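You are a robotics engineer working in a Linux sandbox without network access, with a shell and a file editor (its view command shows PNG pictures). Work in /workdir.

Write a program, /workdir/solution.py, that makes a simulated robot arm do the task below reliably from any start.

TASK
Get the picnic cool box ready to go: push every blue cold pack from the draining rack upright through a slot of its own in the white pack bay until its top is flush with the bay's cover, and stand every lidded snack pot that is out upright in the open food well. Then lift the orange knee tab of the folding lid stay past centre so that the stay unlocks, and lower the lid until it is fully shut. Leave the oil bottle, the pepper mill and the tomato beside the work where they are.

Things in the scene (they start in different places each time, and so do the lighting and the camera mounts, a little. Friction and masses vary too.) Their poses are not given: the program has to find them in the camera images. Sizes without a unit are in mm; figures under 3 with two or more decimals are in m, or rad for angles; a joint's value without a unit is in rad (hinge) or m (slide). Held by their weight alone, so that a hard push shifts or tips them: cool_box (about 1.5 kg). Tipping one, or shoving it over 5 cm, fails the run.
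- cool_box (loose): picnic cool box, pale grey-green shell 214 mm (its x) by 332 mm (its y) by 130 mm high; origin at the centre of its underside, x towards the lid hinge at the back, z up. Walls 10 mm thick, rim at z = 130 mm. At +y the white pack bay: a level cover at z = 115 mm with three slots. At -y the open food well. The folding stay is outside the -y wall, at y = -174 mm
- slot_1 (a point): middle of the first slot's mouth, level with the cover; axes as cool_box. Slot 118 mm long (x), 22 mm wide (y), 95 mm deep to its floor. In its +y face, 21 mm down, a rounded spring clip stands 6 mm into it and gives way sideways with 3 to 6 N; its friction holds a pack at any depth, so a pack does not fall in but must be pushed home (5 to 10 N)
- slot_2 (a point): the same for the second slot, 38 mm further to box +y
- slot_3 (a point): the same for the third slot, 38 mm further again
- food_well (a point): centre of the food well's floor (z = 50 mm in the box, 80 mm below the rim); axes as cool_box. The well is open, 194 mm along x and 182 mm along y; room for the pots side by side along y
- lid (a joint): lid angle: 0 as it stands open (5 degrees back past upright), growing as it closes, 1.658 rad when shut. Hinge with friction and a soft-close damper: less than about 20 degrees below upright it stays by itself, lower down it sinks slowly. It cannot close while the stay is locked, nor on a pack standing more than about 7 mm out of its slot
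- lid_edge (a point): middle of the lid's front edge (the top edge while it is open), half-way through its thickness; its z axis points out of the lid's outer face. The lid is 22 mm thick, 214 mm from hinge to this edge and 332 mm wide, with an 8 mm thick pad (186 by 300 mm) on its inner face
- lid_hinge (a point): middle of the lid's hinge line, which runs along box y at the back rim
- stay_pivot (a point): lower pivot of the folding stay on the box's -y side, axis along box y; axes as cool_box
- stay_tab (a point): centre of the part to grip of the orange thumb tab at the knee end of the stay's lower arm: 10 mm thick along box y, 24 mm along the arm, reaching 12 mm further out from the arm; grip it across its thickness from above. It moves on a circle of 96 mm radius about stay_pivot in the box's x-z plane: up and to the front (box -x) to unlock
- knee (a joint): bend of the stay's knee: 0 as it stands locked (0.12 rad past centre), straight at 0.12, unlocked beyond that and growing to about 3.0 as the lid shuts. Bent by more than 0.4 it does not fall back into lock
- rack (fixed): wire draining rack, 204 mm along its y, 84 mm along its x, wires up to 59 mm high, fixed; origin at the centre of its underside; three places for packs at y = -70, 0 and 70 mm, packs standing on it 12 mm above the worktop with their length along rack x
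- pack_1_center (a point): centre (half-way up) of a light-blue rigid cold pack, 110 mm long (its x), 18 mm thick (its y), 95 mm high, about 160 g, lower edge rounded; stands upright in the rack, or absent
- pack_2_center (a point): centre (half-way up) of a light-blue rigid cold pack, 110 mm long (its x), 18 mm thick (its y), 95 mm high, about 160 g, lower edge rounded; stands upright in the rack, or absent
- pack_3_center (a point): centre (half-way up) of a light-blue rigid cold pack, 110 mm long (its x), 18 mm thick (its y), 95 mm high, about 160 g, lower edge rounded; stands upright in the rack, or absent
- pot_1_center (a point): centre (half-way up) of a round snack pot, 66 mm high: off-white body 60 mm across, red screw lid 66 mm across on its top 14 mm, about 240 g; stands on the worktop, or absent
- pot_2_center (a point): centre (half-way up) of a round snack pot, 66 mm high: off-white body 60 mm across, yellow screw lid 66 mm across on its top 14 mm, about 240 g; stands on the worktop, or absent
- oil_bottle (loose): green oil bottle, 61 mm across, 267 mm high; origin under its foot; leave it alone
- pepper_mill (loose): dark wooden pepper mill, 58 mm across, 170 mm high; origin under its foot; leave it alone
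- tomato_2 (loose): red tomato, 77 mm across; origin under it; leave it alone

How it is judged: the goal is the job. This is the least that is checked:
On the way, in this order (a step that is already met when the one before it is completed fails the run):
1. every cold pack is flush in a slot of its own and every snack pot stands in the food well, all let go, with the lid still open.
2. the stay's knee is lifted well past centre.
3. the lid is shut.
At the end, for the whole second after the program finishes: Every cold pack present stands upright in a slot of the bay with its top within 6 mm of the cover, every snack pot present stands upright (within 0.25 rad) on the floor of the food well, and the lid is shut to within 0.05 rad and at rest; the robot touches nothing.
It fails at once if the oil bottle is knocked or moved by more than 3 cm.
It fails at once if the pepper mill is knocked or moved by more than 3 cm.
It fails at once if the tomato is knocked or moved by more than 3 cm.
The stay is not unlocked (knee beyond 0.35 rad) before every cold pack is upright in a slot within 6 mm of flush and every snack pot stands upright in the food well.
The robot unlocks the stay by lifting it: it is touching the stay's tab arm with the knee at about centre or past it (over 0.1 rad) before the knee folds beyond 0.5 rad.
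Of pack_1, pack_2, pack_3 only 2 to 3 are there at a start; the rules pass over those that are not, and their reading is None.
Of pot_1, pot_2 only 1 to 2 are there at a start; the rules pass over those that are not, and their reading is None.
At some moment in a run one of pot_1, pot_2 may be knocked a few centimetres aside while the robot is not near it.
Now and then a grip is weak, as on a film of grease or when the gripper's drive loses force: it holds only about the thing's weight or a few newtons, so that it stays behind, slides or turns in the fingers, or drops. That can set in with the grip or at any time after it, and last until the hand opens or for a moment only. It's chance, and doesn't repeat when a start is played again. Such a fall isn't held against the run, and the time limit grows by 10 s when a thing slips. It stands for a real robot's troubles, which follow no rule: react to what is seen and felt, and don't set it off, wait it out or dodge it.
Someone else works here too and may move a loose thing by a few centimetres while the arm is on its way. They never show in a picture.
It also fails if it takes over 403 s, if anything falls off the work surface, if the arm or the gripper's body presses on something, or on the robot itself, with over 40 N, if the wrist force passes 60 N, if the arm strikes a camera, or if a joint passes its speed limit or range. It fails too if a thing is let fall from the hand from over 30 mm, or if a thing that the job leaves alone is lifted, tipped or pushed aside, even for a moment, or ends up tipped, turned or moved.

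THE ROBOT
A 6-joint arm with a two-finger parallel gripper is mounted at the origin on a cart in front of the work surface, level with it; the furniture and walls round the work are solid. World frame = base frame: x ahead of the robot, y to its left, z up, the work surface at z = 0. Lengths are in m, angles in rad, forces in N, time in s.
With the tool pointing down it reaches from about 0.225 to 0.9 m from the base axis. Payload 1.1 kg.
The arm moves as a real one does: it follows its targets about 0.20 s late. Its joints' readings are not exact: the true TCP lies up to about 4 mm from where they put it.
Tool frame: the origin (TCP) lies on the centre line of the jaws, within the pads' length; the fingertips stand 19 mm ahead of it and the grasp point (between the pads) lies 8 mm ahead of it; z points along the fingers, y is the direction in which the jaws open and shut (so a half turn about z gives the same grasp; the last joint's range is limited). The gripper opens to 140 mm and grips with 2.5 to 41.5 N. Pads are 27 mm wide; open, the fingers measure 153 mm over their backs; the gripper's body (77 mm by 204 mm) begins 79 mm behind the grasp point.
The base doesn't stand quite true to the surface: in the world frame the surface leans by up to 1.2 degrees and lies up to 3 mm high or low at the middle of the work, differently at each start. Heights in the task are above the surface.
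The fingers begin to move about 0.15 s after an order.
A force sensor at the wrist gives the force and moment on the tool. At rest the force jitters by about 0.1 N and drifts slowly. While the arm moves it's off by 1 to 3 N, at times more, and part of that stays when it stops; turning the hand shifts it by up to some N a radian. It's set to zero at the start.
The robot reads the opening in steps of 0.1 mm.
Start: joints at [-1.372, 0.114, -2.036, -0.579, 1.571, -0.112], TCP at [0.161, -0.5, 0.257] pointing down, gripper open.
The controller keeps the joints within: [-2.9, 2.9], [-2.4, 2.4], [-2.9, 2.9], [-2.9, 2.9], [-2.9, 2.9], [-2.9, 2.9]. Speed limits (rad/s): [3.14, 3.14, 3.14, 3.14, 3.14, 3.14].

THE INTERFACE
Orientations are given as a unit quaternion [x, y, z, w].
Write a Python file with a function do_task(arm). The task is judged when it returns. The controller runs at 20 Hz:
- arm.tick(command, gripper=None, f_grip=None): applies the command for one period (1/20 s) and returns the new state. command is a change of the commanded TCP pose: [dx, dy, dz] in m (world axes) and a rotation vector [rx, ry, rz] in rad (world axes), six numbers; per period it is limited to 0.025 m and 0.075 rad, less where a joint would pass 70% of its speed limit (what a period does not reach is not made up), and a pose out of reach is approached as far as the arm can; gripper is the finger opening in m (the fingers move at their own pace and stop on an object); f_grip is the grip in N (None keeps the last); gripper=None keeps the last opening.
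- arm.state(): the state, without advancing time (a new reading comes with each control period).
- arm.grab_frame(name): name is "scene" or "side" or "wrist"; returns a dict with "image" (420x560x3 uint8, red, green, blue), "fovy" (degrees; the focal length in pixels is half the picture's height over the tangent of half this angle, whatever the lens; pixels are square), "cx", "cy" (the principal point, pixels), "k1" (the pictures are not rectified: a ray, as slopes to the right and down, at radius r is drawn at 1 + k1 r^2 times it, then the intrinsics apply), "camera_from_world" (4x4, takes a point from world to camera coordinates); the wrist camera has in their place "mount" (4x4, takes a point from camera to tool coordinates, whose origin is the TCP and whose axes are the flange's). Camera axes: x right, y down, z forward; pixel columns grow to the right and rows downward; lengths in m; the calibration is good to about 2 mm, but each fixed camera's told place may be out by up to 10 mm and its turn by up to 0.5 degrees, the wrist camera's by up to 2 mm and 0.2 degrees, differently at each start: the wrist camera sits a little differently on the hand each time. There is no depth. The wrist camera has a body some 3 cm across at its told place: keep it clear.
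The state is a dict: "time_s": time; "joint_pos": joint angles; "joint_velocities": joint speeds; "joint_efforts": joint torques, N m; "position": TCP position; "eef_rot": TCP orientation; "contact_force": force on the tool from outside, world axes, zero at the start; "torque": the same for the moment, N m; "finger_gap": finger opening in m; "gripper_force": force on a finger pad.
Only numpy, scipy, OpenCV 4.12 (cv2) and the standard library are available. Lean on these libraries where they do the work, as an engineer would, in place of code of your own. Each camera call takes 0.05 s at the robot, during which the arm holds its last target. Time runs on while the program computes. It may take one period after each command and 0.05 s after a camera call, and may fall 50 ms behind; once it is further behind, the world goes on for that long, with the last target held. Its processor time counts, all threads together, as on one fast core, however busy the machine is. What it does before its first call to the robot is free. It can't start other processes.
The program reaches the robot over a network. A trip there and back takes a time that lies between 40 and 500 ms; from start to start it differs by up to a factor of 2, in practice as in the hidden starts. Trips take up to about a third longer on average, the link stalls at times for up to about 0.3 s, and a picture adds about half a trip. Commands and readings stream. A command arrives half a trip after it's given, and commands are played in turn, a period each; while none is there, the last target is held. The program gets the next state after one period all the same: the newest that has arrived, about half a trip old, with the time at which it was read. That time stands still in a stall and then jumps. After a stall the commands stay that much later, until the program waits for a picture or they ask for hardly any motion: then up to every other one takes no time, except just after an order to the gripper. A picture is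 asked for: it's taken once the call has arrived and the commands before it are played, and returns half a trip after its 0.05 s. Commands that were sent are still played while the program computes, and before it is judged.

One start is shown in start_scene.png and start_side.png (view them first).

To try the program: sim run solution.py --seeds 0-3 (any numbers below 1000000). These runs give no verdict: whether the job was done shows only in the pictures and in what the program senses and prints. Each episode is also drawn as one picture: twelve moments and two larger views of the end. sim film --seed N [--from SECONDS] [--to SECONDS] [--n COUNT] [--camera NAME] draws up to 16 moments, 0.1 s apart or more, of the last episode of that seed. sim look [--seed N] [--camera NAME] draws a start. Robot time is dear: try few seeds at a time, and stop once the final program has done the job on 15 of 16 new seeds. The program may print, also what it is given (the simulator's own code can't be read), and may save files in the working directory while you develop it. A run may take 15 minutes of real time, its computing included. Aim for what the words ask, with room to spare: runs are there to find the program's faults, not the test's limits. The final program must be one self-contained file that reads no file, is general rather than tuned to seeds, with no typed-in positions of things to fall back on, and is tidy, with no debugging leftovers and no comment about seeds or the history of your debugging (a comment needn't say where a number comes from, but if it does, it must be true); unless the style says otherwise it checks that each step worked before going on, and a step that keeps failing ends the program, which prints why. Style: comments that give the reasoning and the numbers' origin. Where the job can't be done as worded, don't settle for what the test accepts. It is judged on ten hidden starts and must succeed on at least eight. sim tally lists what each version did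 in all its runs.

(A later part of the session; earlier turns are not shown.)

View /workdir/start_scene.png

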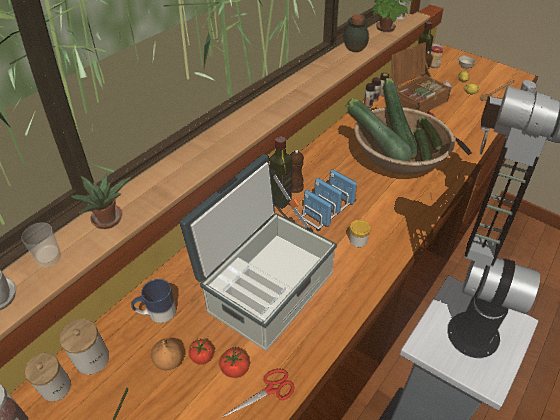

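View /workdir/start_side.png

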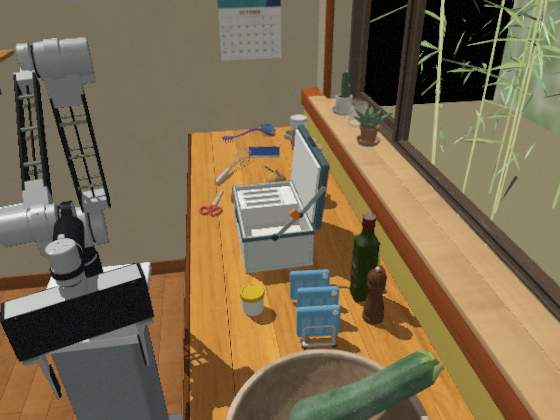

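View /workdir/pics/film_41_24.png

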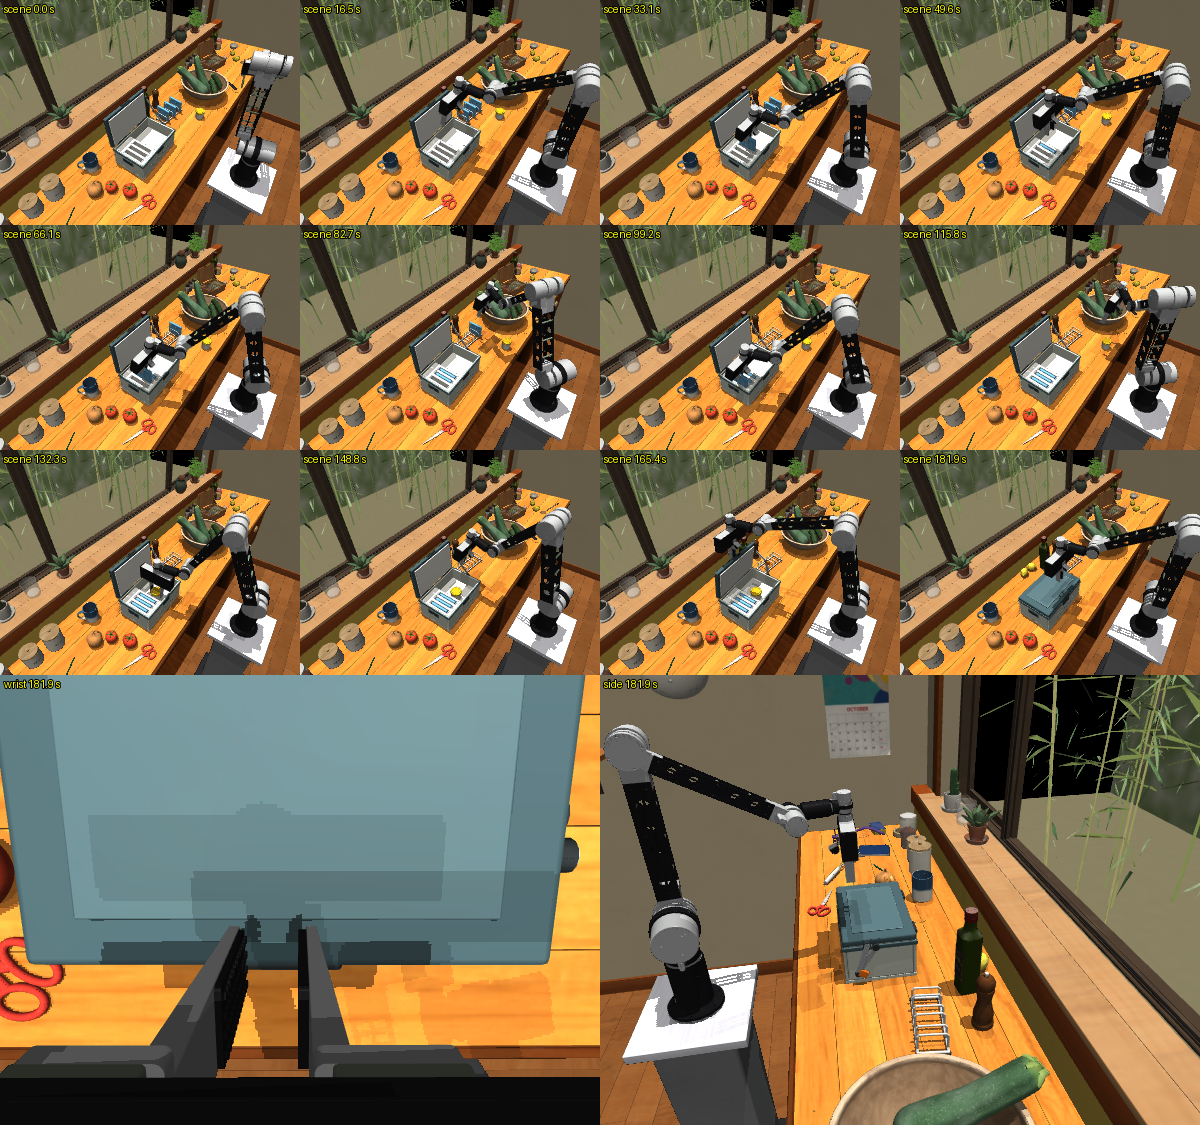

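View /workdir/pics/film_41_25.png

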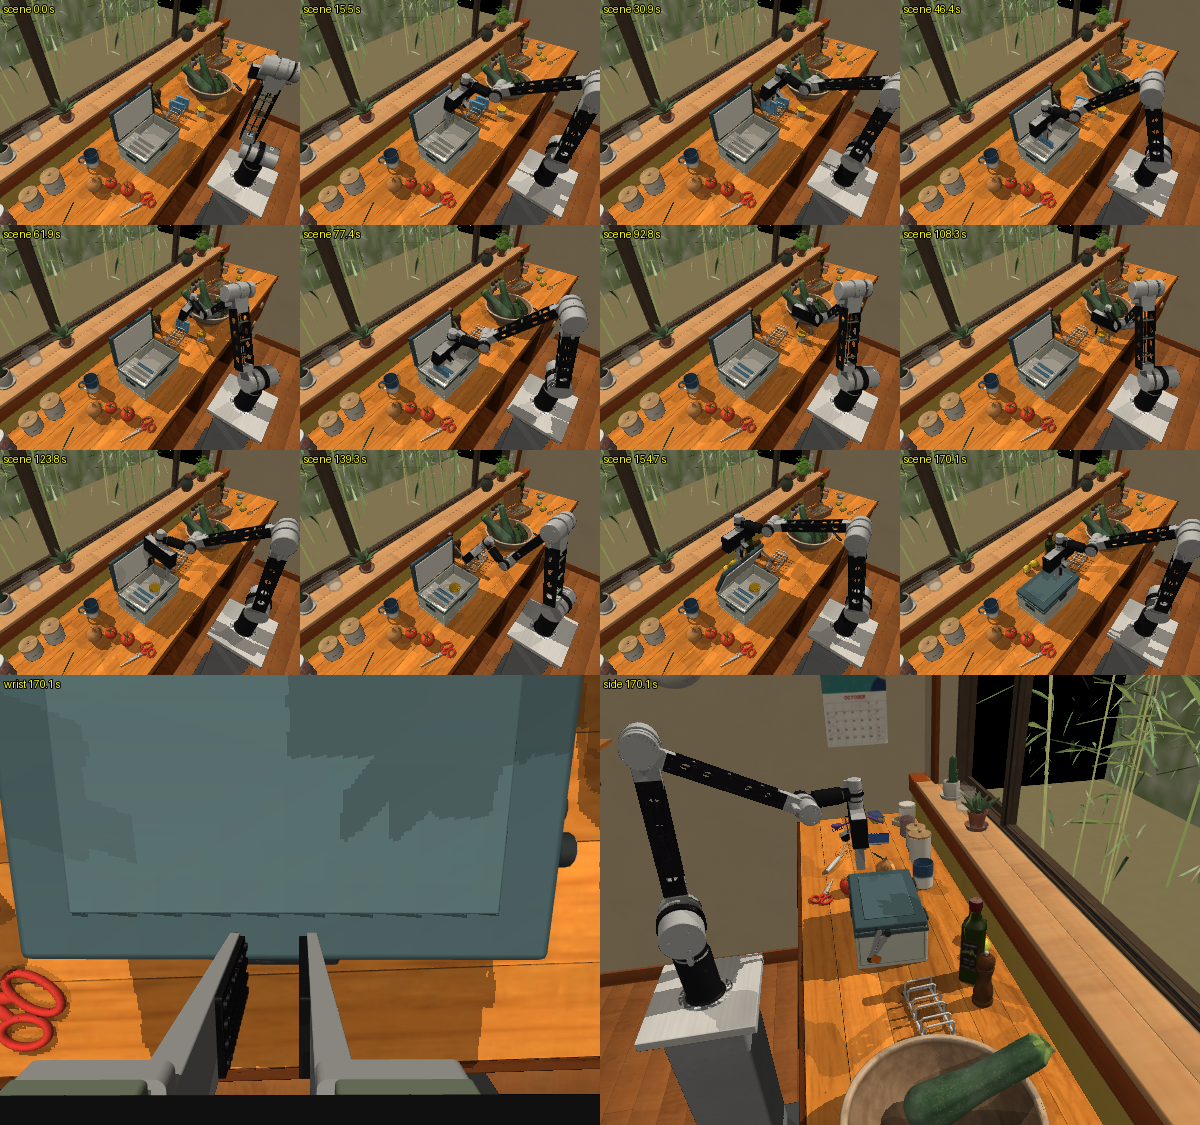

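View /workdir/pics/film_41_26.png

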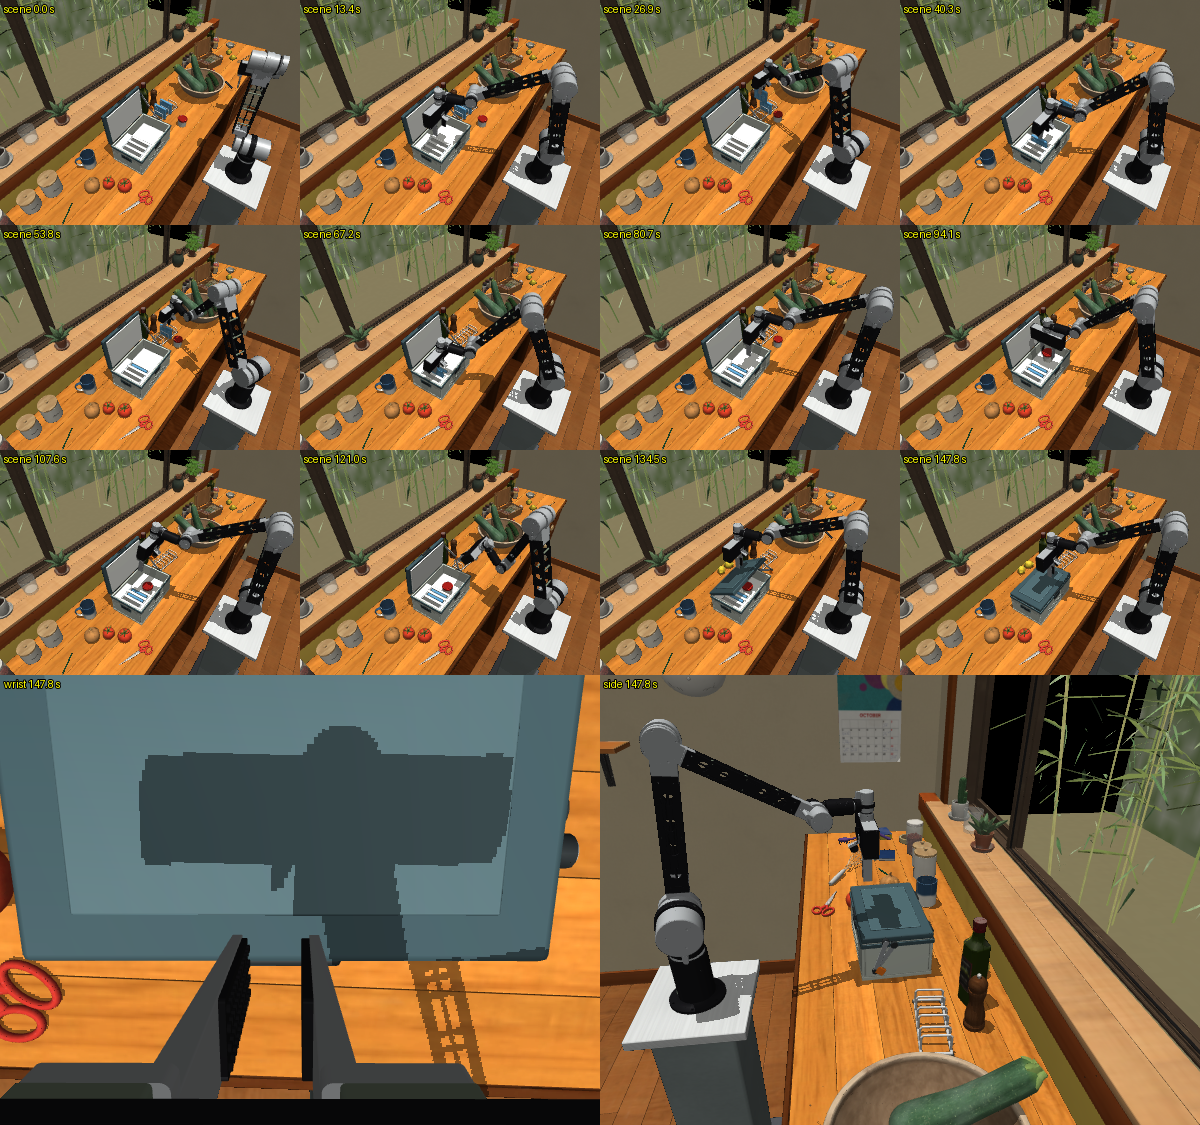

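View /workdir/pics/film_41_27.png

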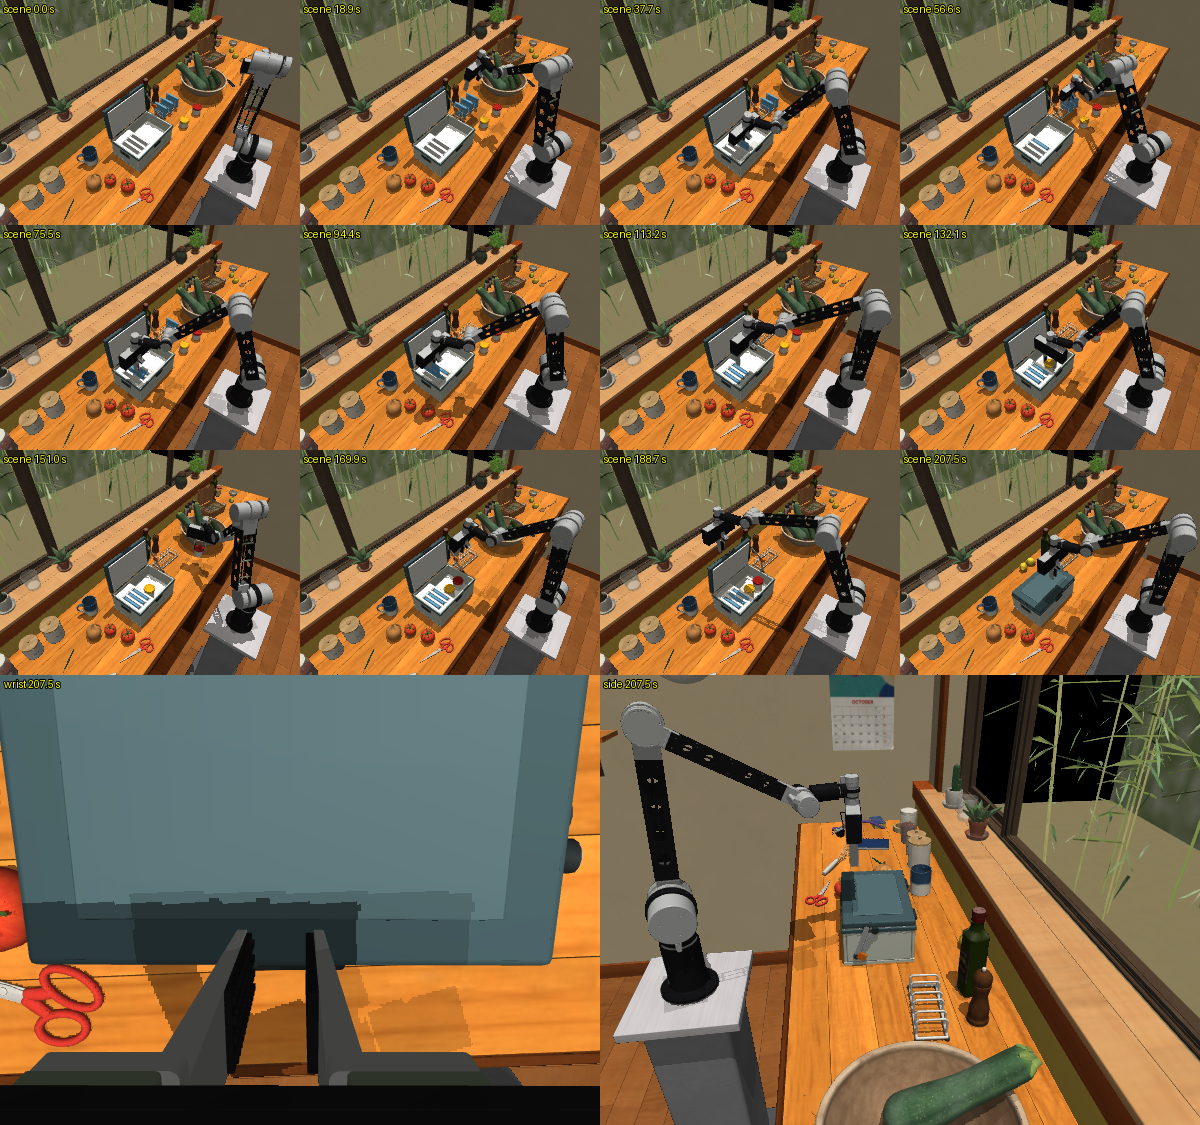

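```bash
cd /workdir && sim run solution.py --seeds 28-31; sim tally | tail -1
```

```text
seed 28: ran (178.33 s, 1.95 s of it while the program computed)
  peaks (forces smoothed over 0.04 s; joint_speed as a share of its limit): {'wrist_N': 16.88, 'joint_speed': 0.63}; upsets: ['pot_1 knocked at 50.8 s']
  printed:
    Done: 3 packs and 1 pot(s) are in, and the lid is shut.
seed 29: ran (179.29 s, 2.37 s of it while the program computed)
  peaks (forces smoothed over 0.04 s; joint_speed as a share of its limit): {'wrist_N': 18.09, 'joint_speed': 0.64}; upsets: ['pot_1 knocked at 25.2 s']
  printed:
    Done: 2 packs and 2 pot(s) are in, and the lid is shut.
seed 30: ran (198.51 s, 2.61 s of it while the program computed)
  peaks (forces smoothed over 0.04 s; joint_speed as a share of its limit): {'wrist_N': 18.88, 'joint_speed': 0.63}
  printed:
    A grip did not take; trying again.
    Done: 2 packs and 2 pot(s) are in, and the lid is shut.
seed 31: ran (145.31 s, 2.42 s of it while the program computed)
  peaks (forces smoothed over 0.04 s; joint_speed as a share of its limit): {'wrist_N': 13.4, 'joint_speed': 0.62}; upsets: ['cool_box was moved 18 mm at 8.5 s', 'pot_2 knocked at 40.3 s']
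  printed:
    Done: 2 packs and 1 pot(s) are in, and the lid is shut.
seed 28 drawn, picture: /workdir/pics/film_45_28.png
seed 29 drawn, picture: /workdir/pics/film_45_29.png
seed 30 drawn, picture: /workdir/pics/film_45_30.png
seed 31 drawn, picture: /workdir/pics/film_45_31.png
4 run
version 16, solution.py as it stands: 12 runs, on seeds 20-31; peak wrist force 23 N, highest fall 0 mm, largest shift of a thing to be left alone 1 mm
```

View /workdir/pics/film_45_28.png

View /workdir/pics/film_45_29.png

View /workdir/pics/film_45_30.png

View /workdir/pics/film_45_31.png

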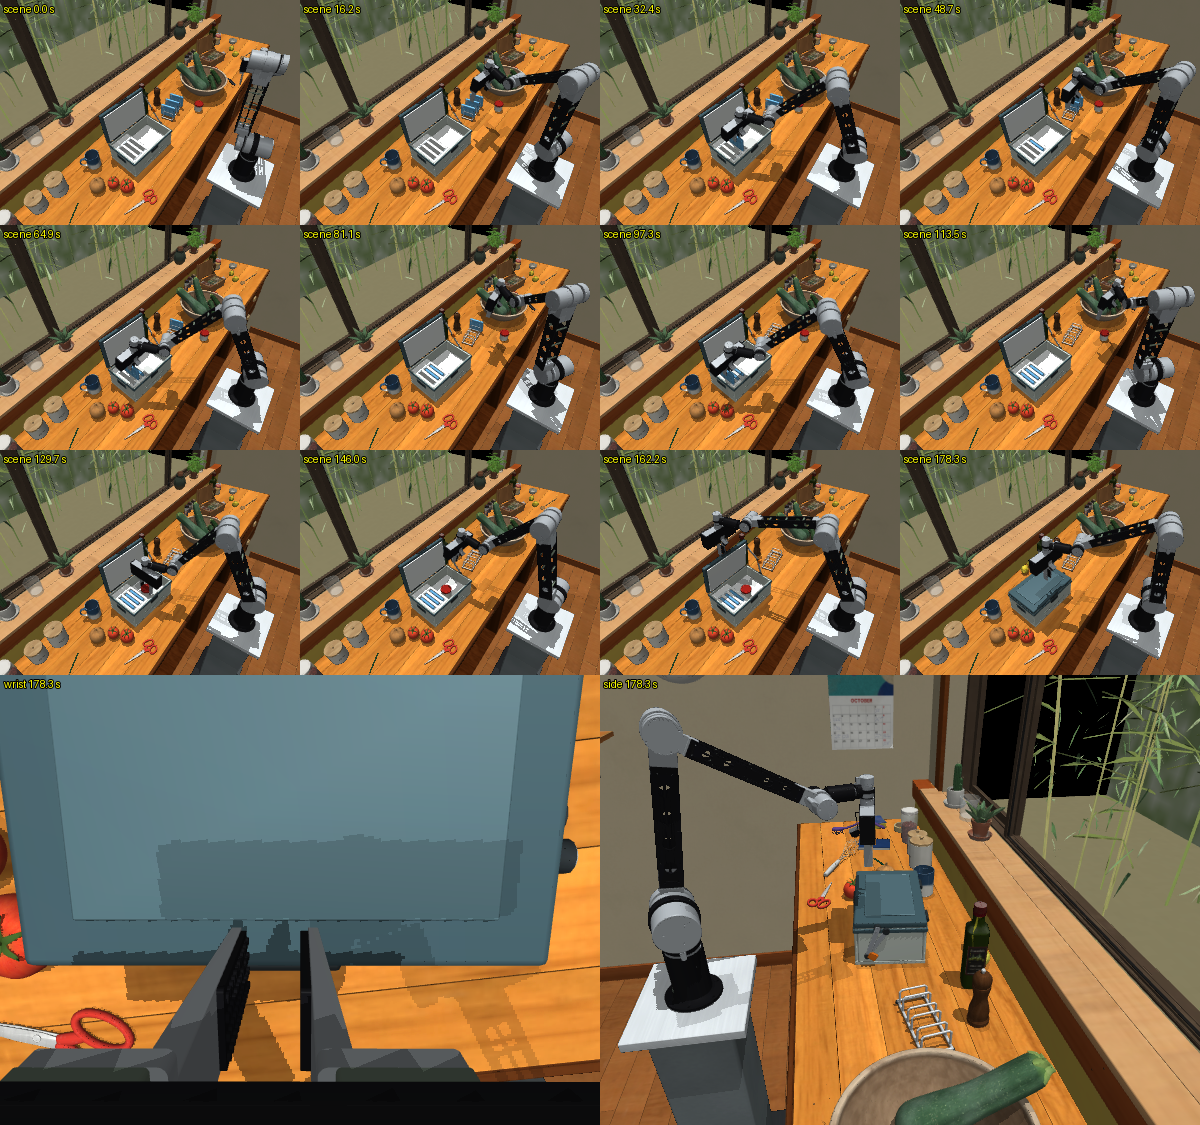

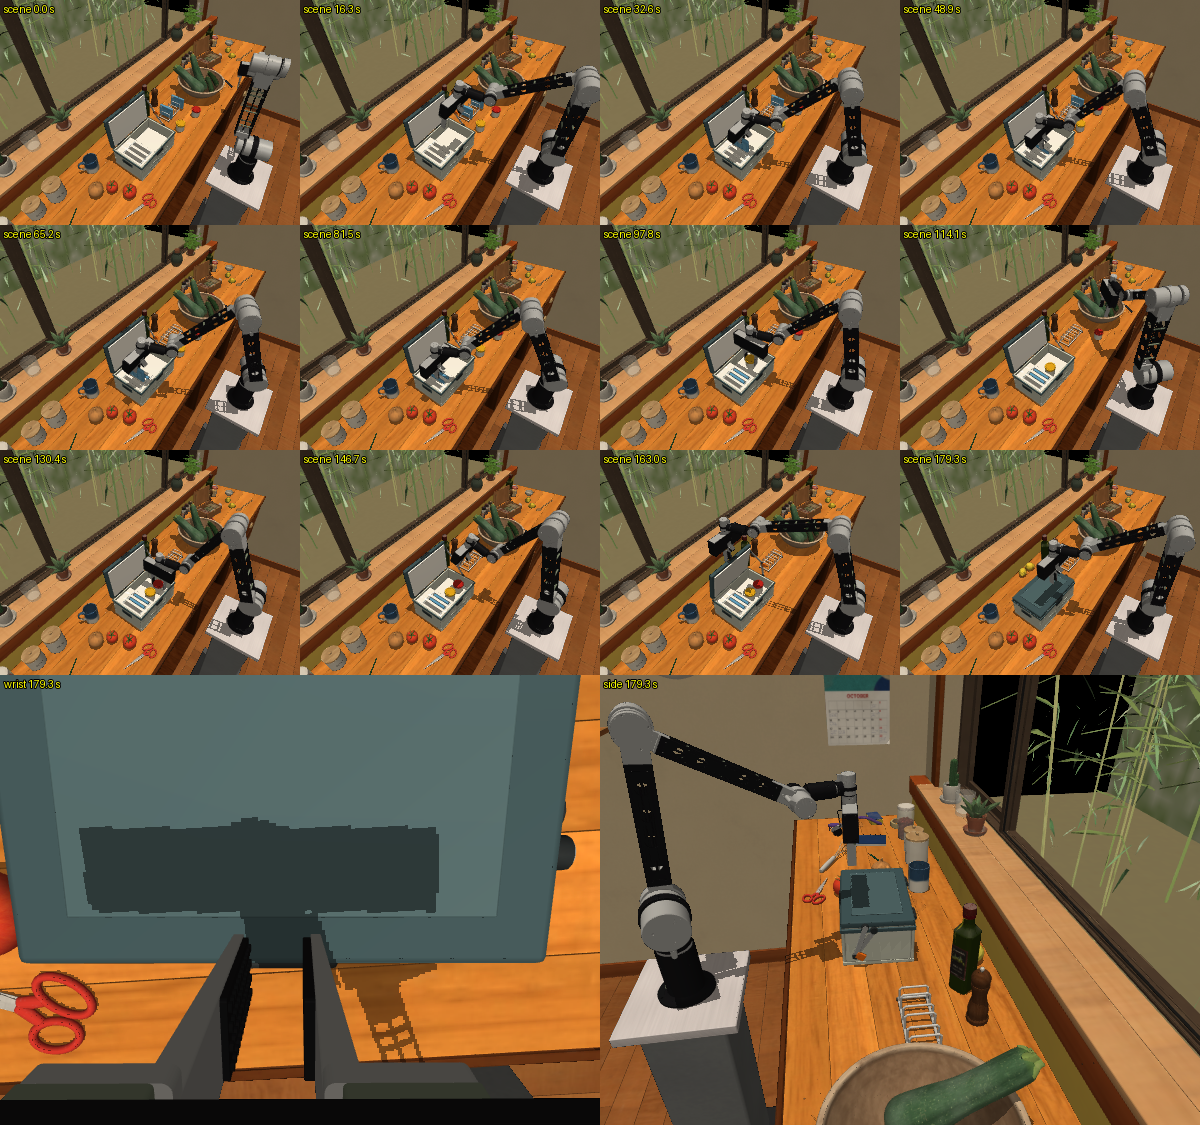

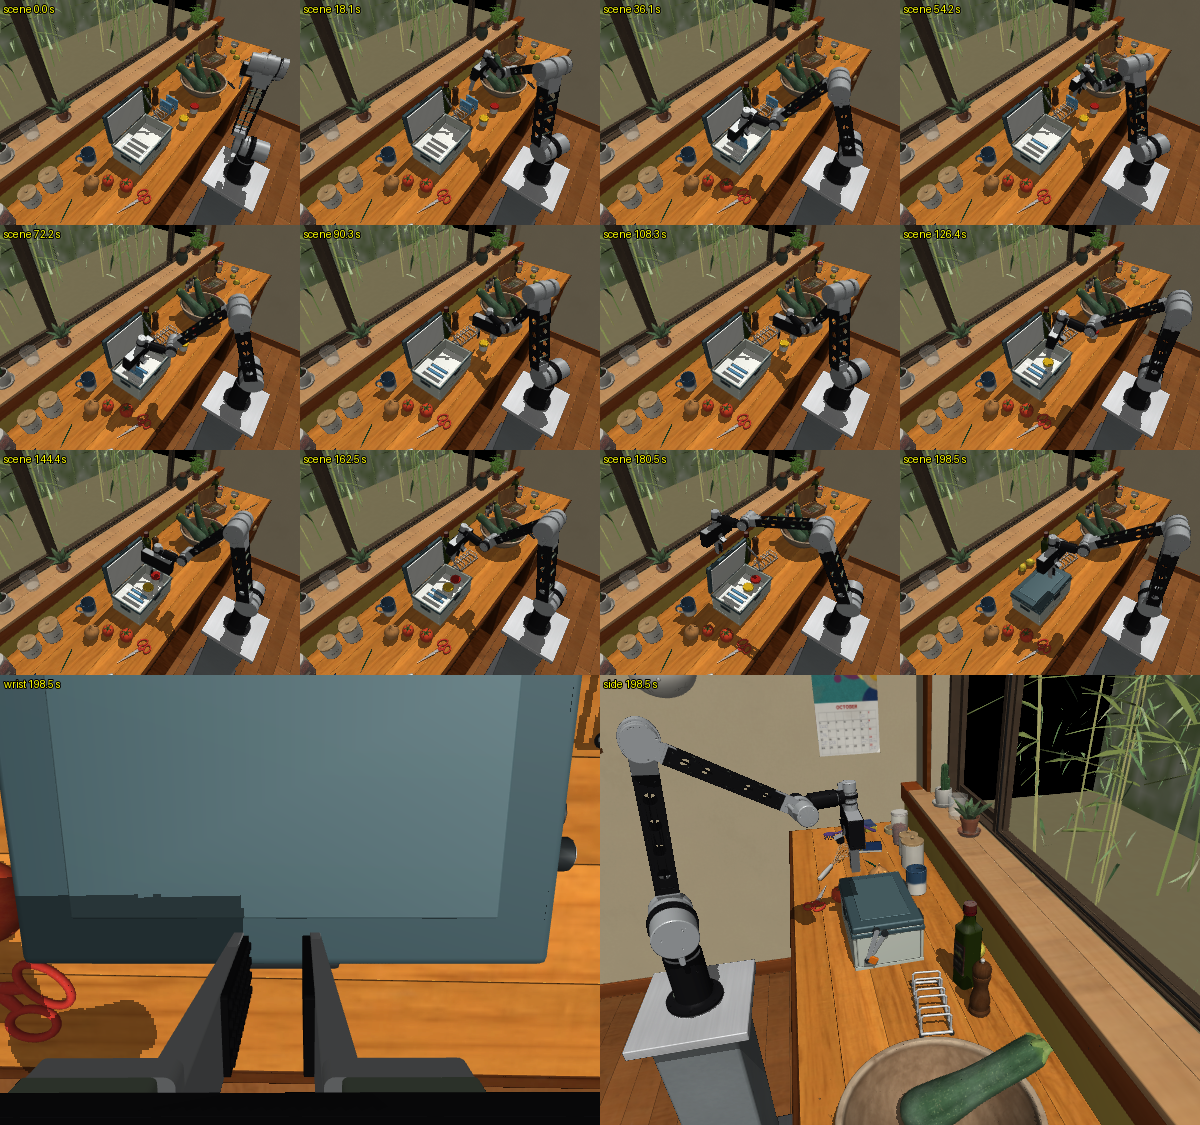

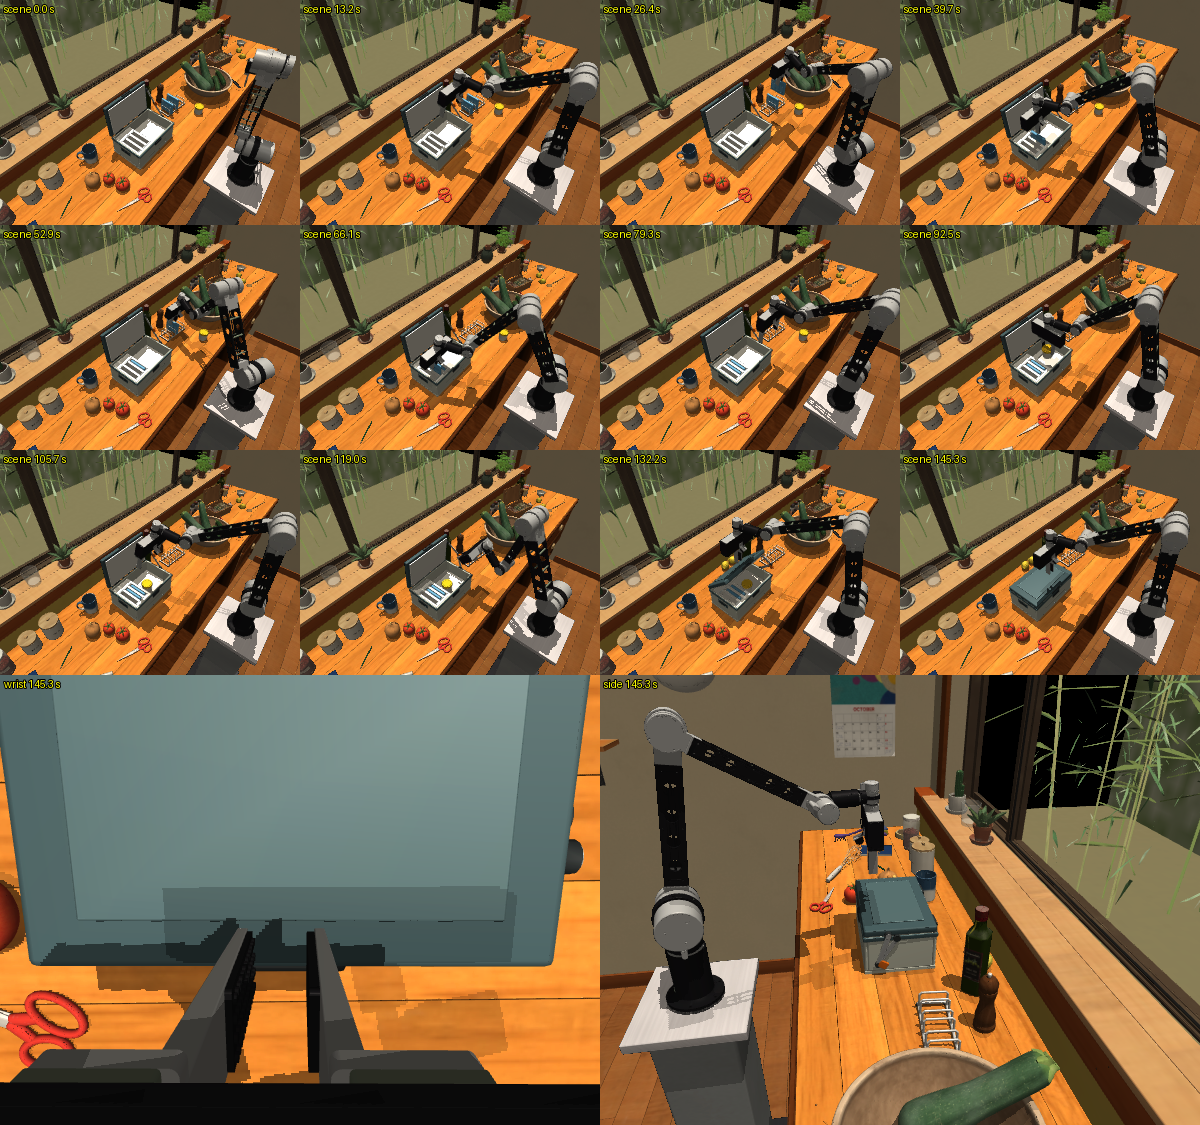

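```bash
cd /workdir && sim run solution.py --seeds 32-35; sim tally | tail -1
```

```text
seed 32: ran (205.98 s, 2.26 s of it while the program computed)
  peaks (forces smoothed over 0.04 s; joint_speed as a share of its limit): {'wrist_N': 16.42, 'joint_speed': 0.64}; upsets: ['pot_2 knocked at 26.8 s']
  printed:
    A grip did not take; trying again.
    A grip did not take; trying again.
    Done: 3 packs and 1 pot(s) are in, and the lid is shut.
seed 33: ran (186.61 s, 2.17 s of it while the program computed)
  peaks (forces smoothed over 0.04 s; joint_speed as a share of its limit): {'wrist_N': 19.77, 'joint_speed': 0.62}; upsets: ['cool_box was moved 18 mm at 9.2 s', 'pot_1 knocked at 12.1 s']
  printed:
    Done: 3 packs and 1 pot(s) are in, and the lid is shut.
seed 34: ran (222.93 s, 2.27 s of it while the program computed)
  peaks (forces smoothed over 0.04 s; joint_speed as a share of its limit): {'wrist_N': 17.91, 'joint_speed': 0.62}
  printed:
    A grip did not take; trying again.
    Done: 3 packs and 2 pot(s) are in, and the lid is shut.
seed 35: ran (177.19 s, 2.93 s of it while the program computed)
  peaks (forces smoothed over 0.04 s; joint_speed as a share of its limit): {'wrist_N': 16.28, 'joint_speed': 0.59}; upsets: ['cool_box was moved 22 mm at 8.7 s']
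  printed:
    Done: 2 packs and 2 pot(s) are in, and the lid is shut.
seed 32 drawn, picture: /workdir/pics/film_49_32.png
seed 33 drawn, picture: /workdir/pics/film_49_33.png
seed 34 drawn, picture: /workdir/pics/film_49_34.png
seed 35 drawn, picture: /workdir/pics/film_49_35.png
4 run
version 16, solution.py as it stands: 16 runs, on seeds 20-35; peak wrist force 23 N, highest fall 0 mm, largest shift of a thing to be left alone 1 mm
```

View /workdir/pics/film_49_32.png

View /workdir/pics/film_49_33.png

View /workdir/pics/film_49_34.png

View /workdir/pics/film_49_35.png

```bash
cd /workdir && sim tally | tail -2; grep -n -i -E "dbg|seed|open\(|pickle" solution.py; grep -n "^import\|^from" solution.py; wc -l solution.py
```

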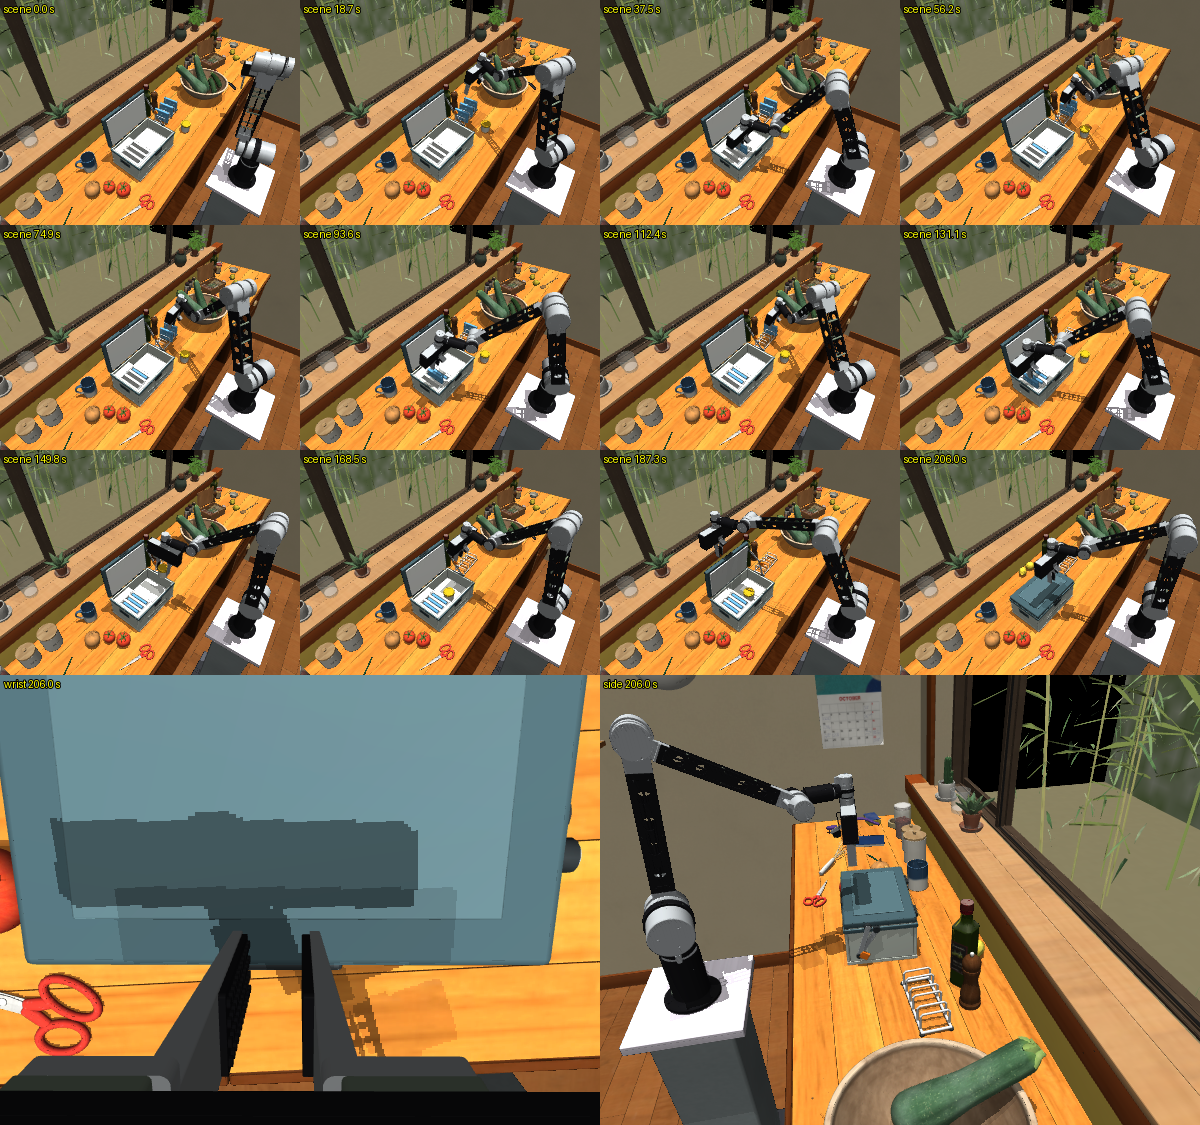

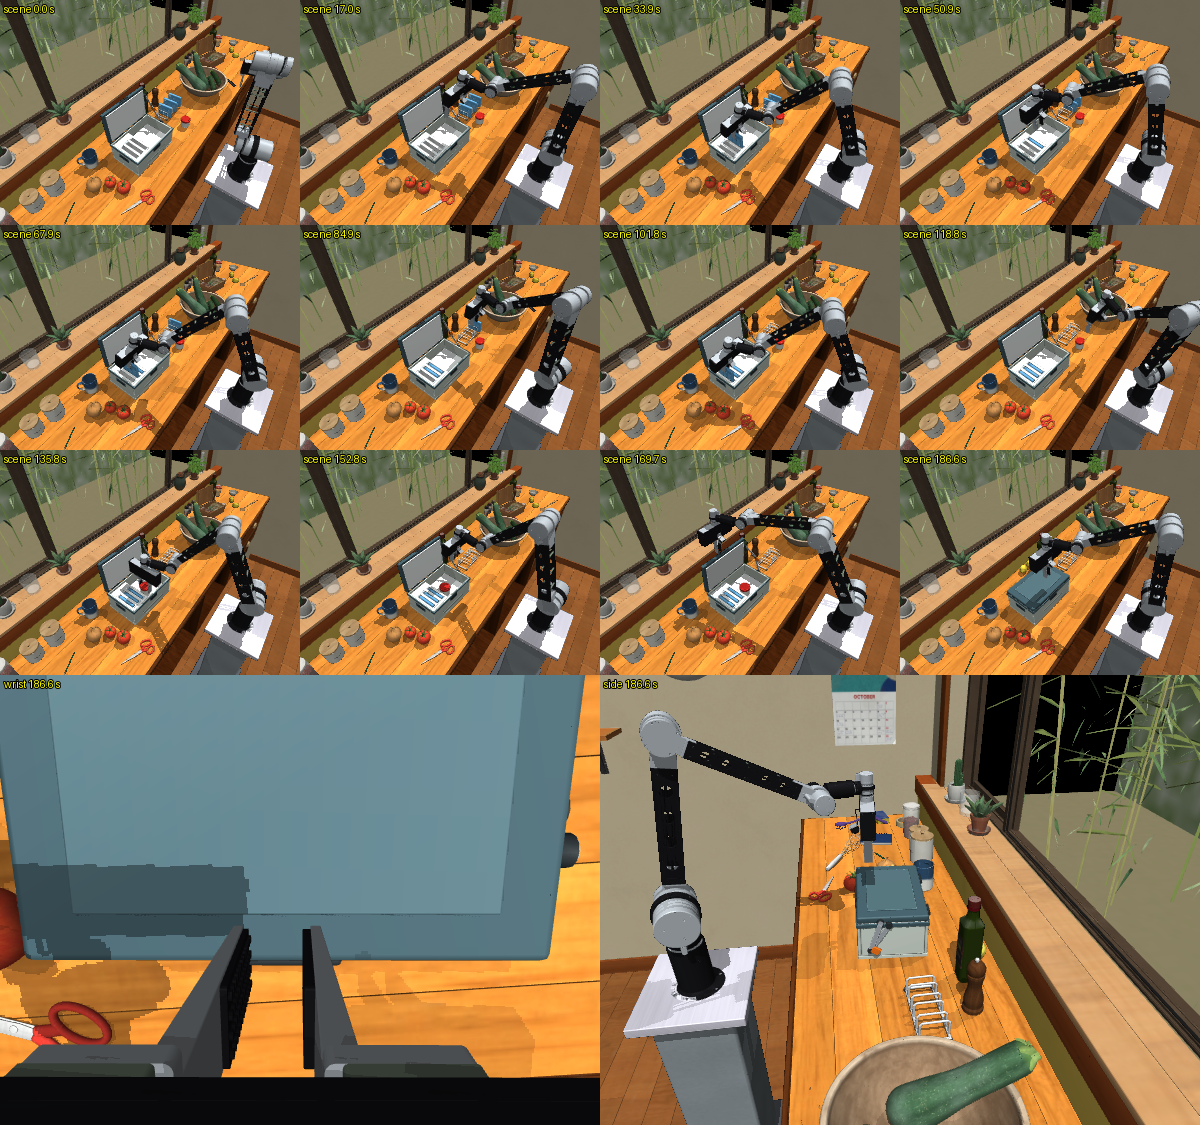

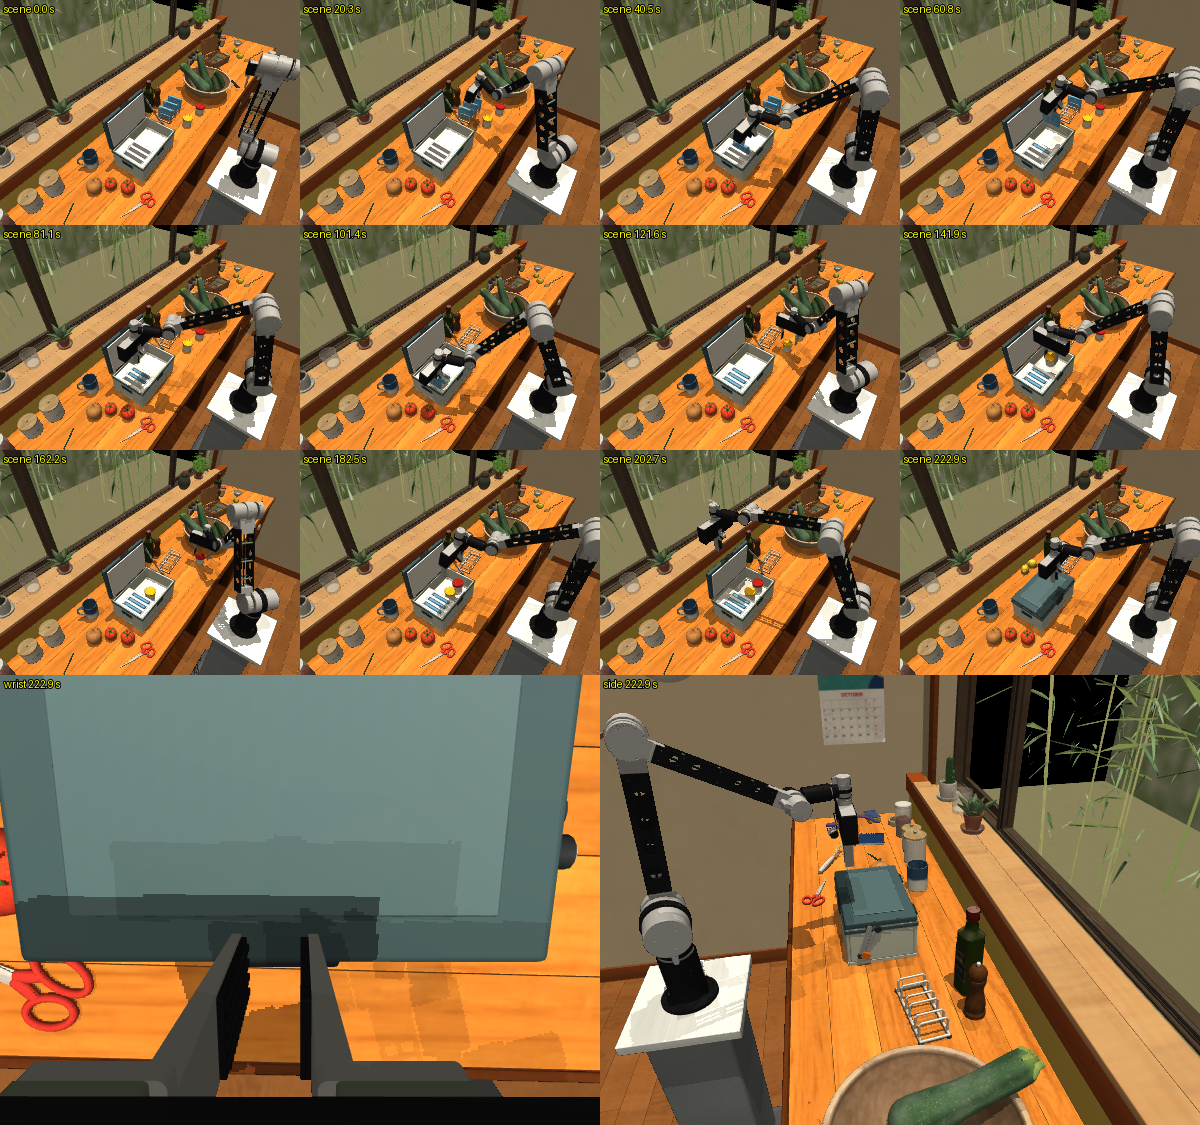

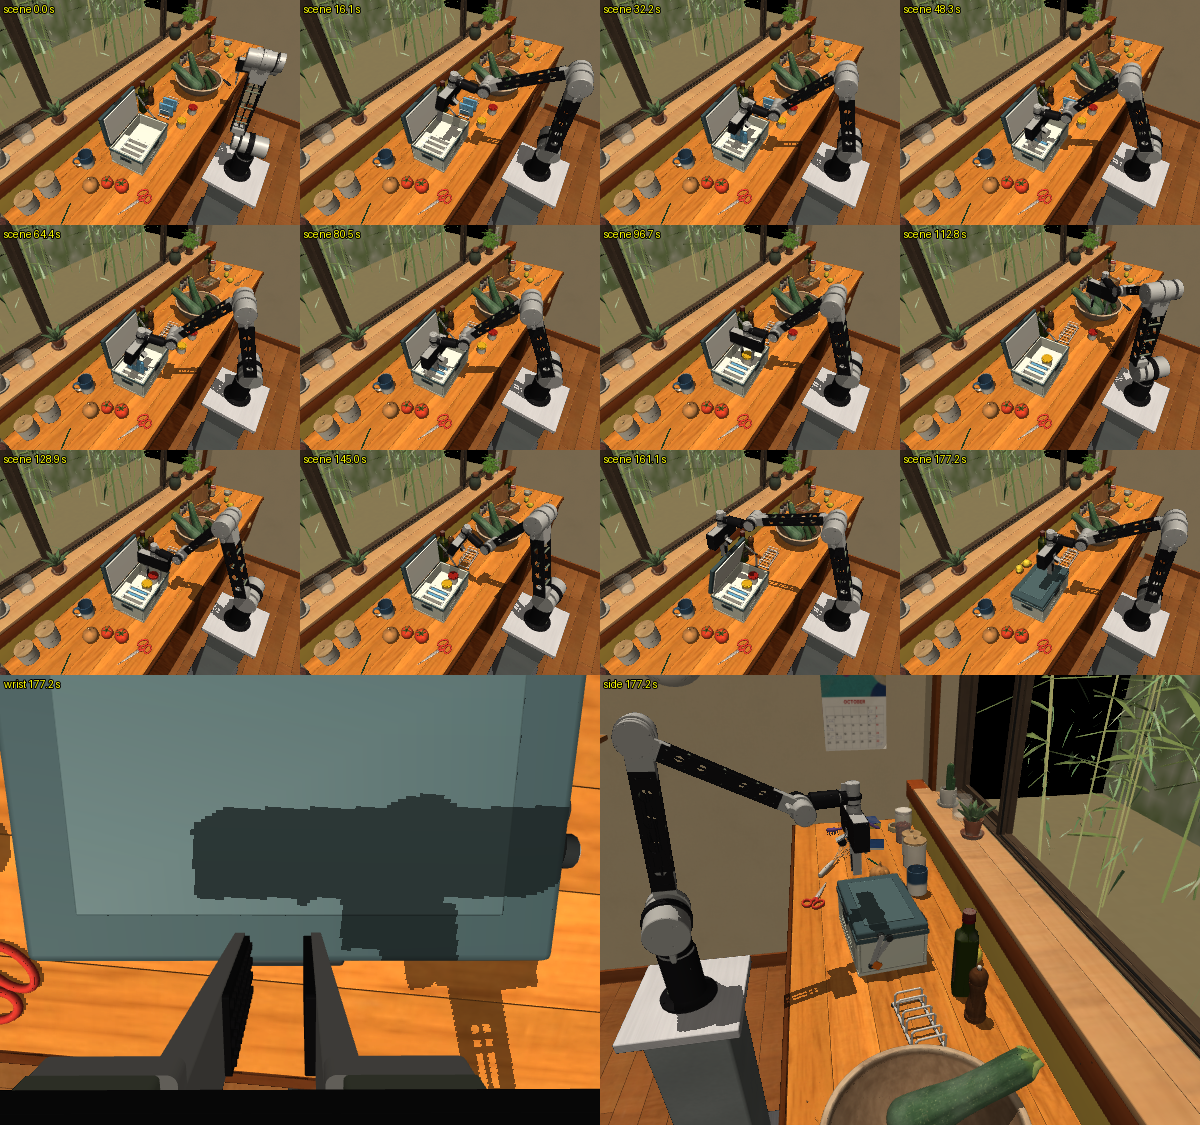

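```text
version 15, devsol.py: 4 runs, on seeds 14,17-19; peak wrist force 20 N, highest fall 0 mm, largest shift of a thing to be left alone 1 mm
version 16, solution.py as it stands: 16 runs, on seeds 20-35; peak wrist force 23 N, highest fall 0 mm, largest shift of a thing to be left alone 1 mm
9:import cv2
10:import numpy as np
11:from scipy.ndimage import map_coordinates, uniform_filter1d
12:from scipy.optimize import least_squares
13:from scipy.spatial.transform import Rotation, Slerp
1393 solution.py
```

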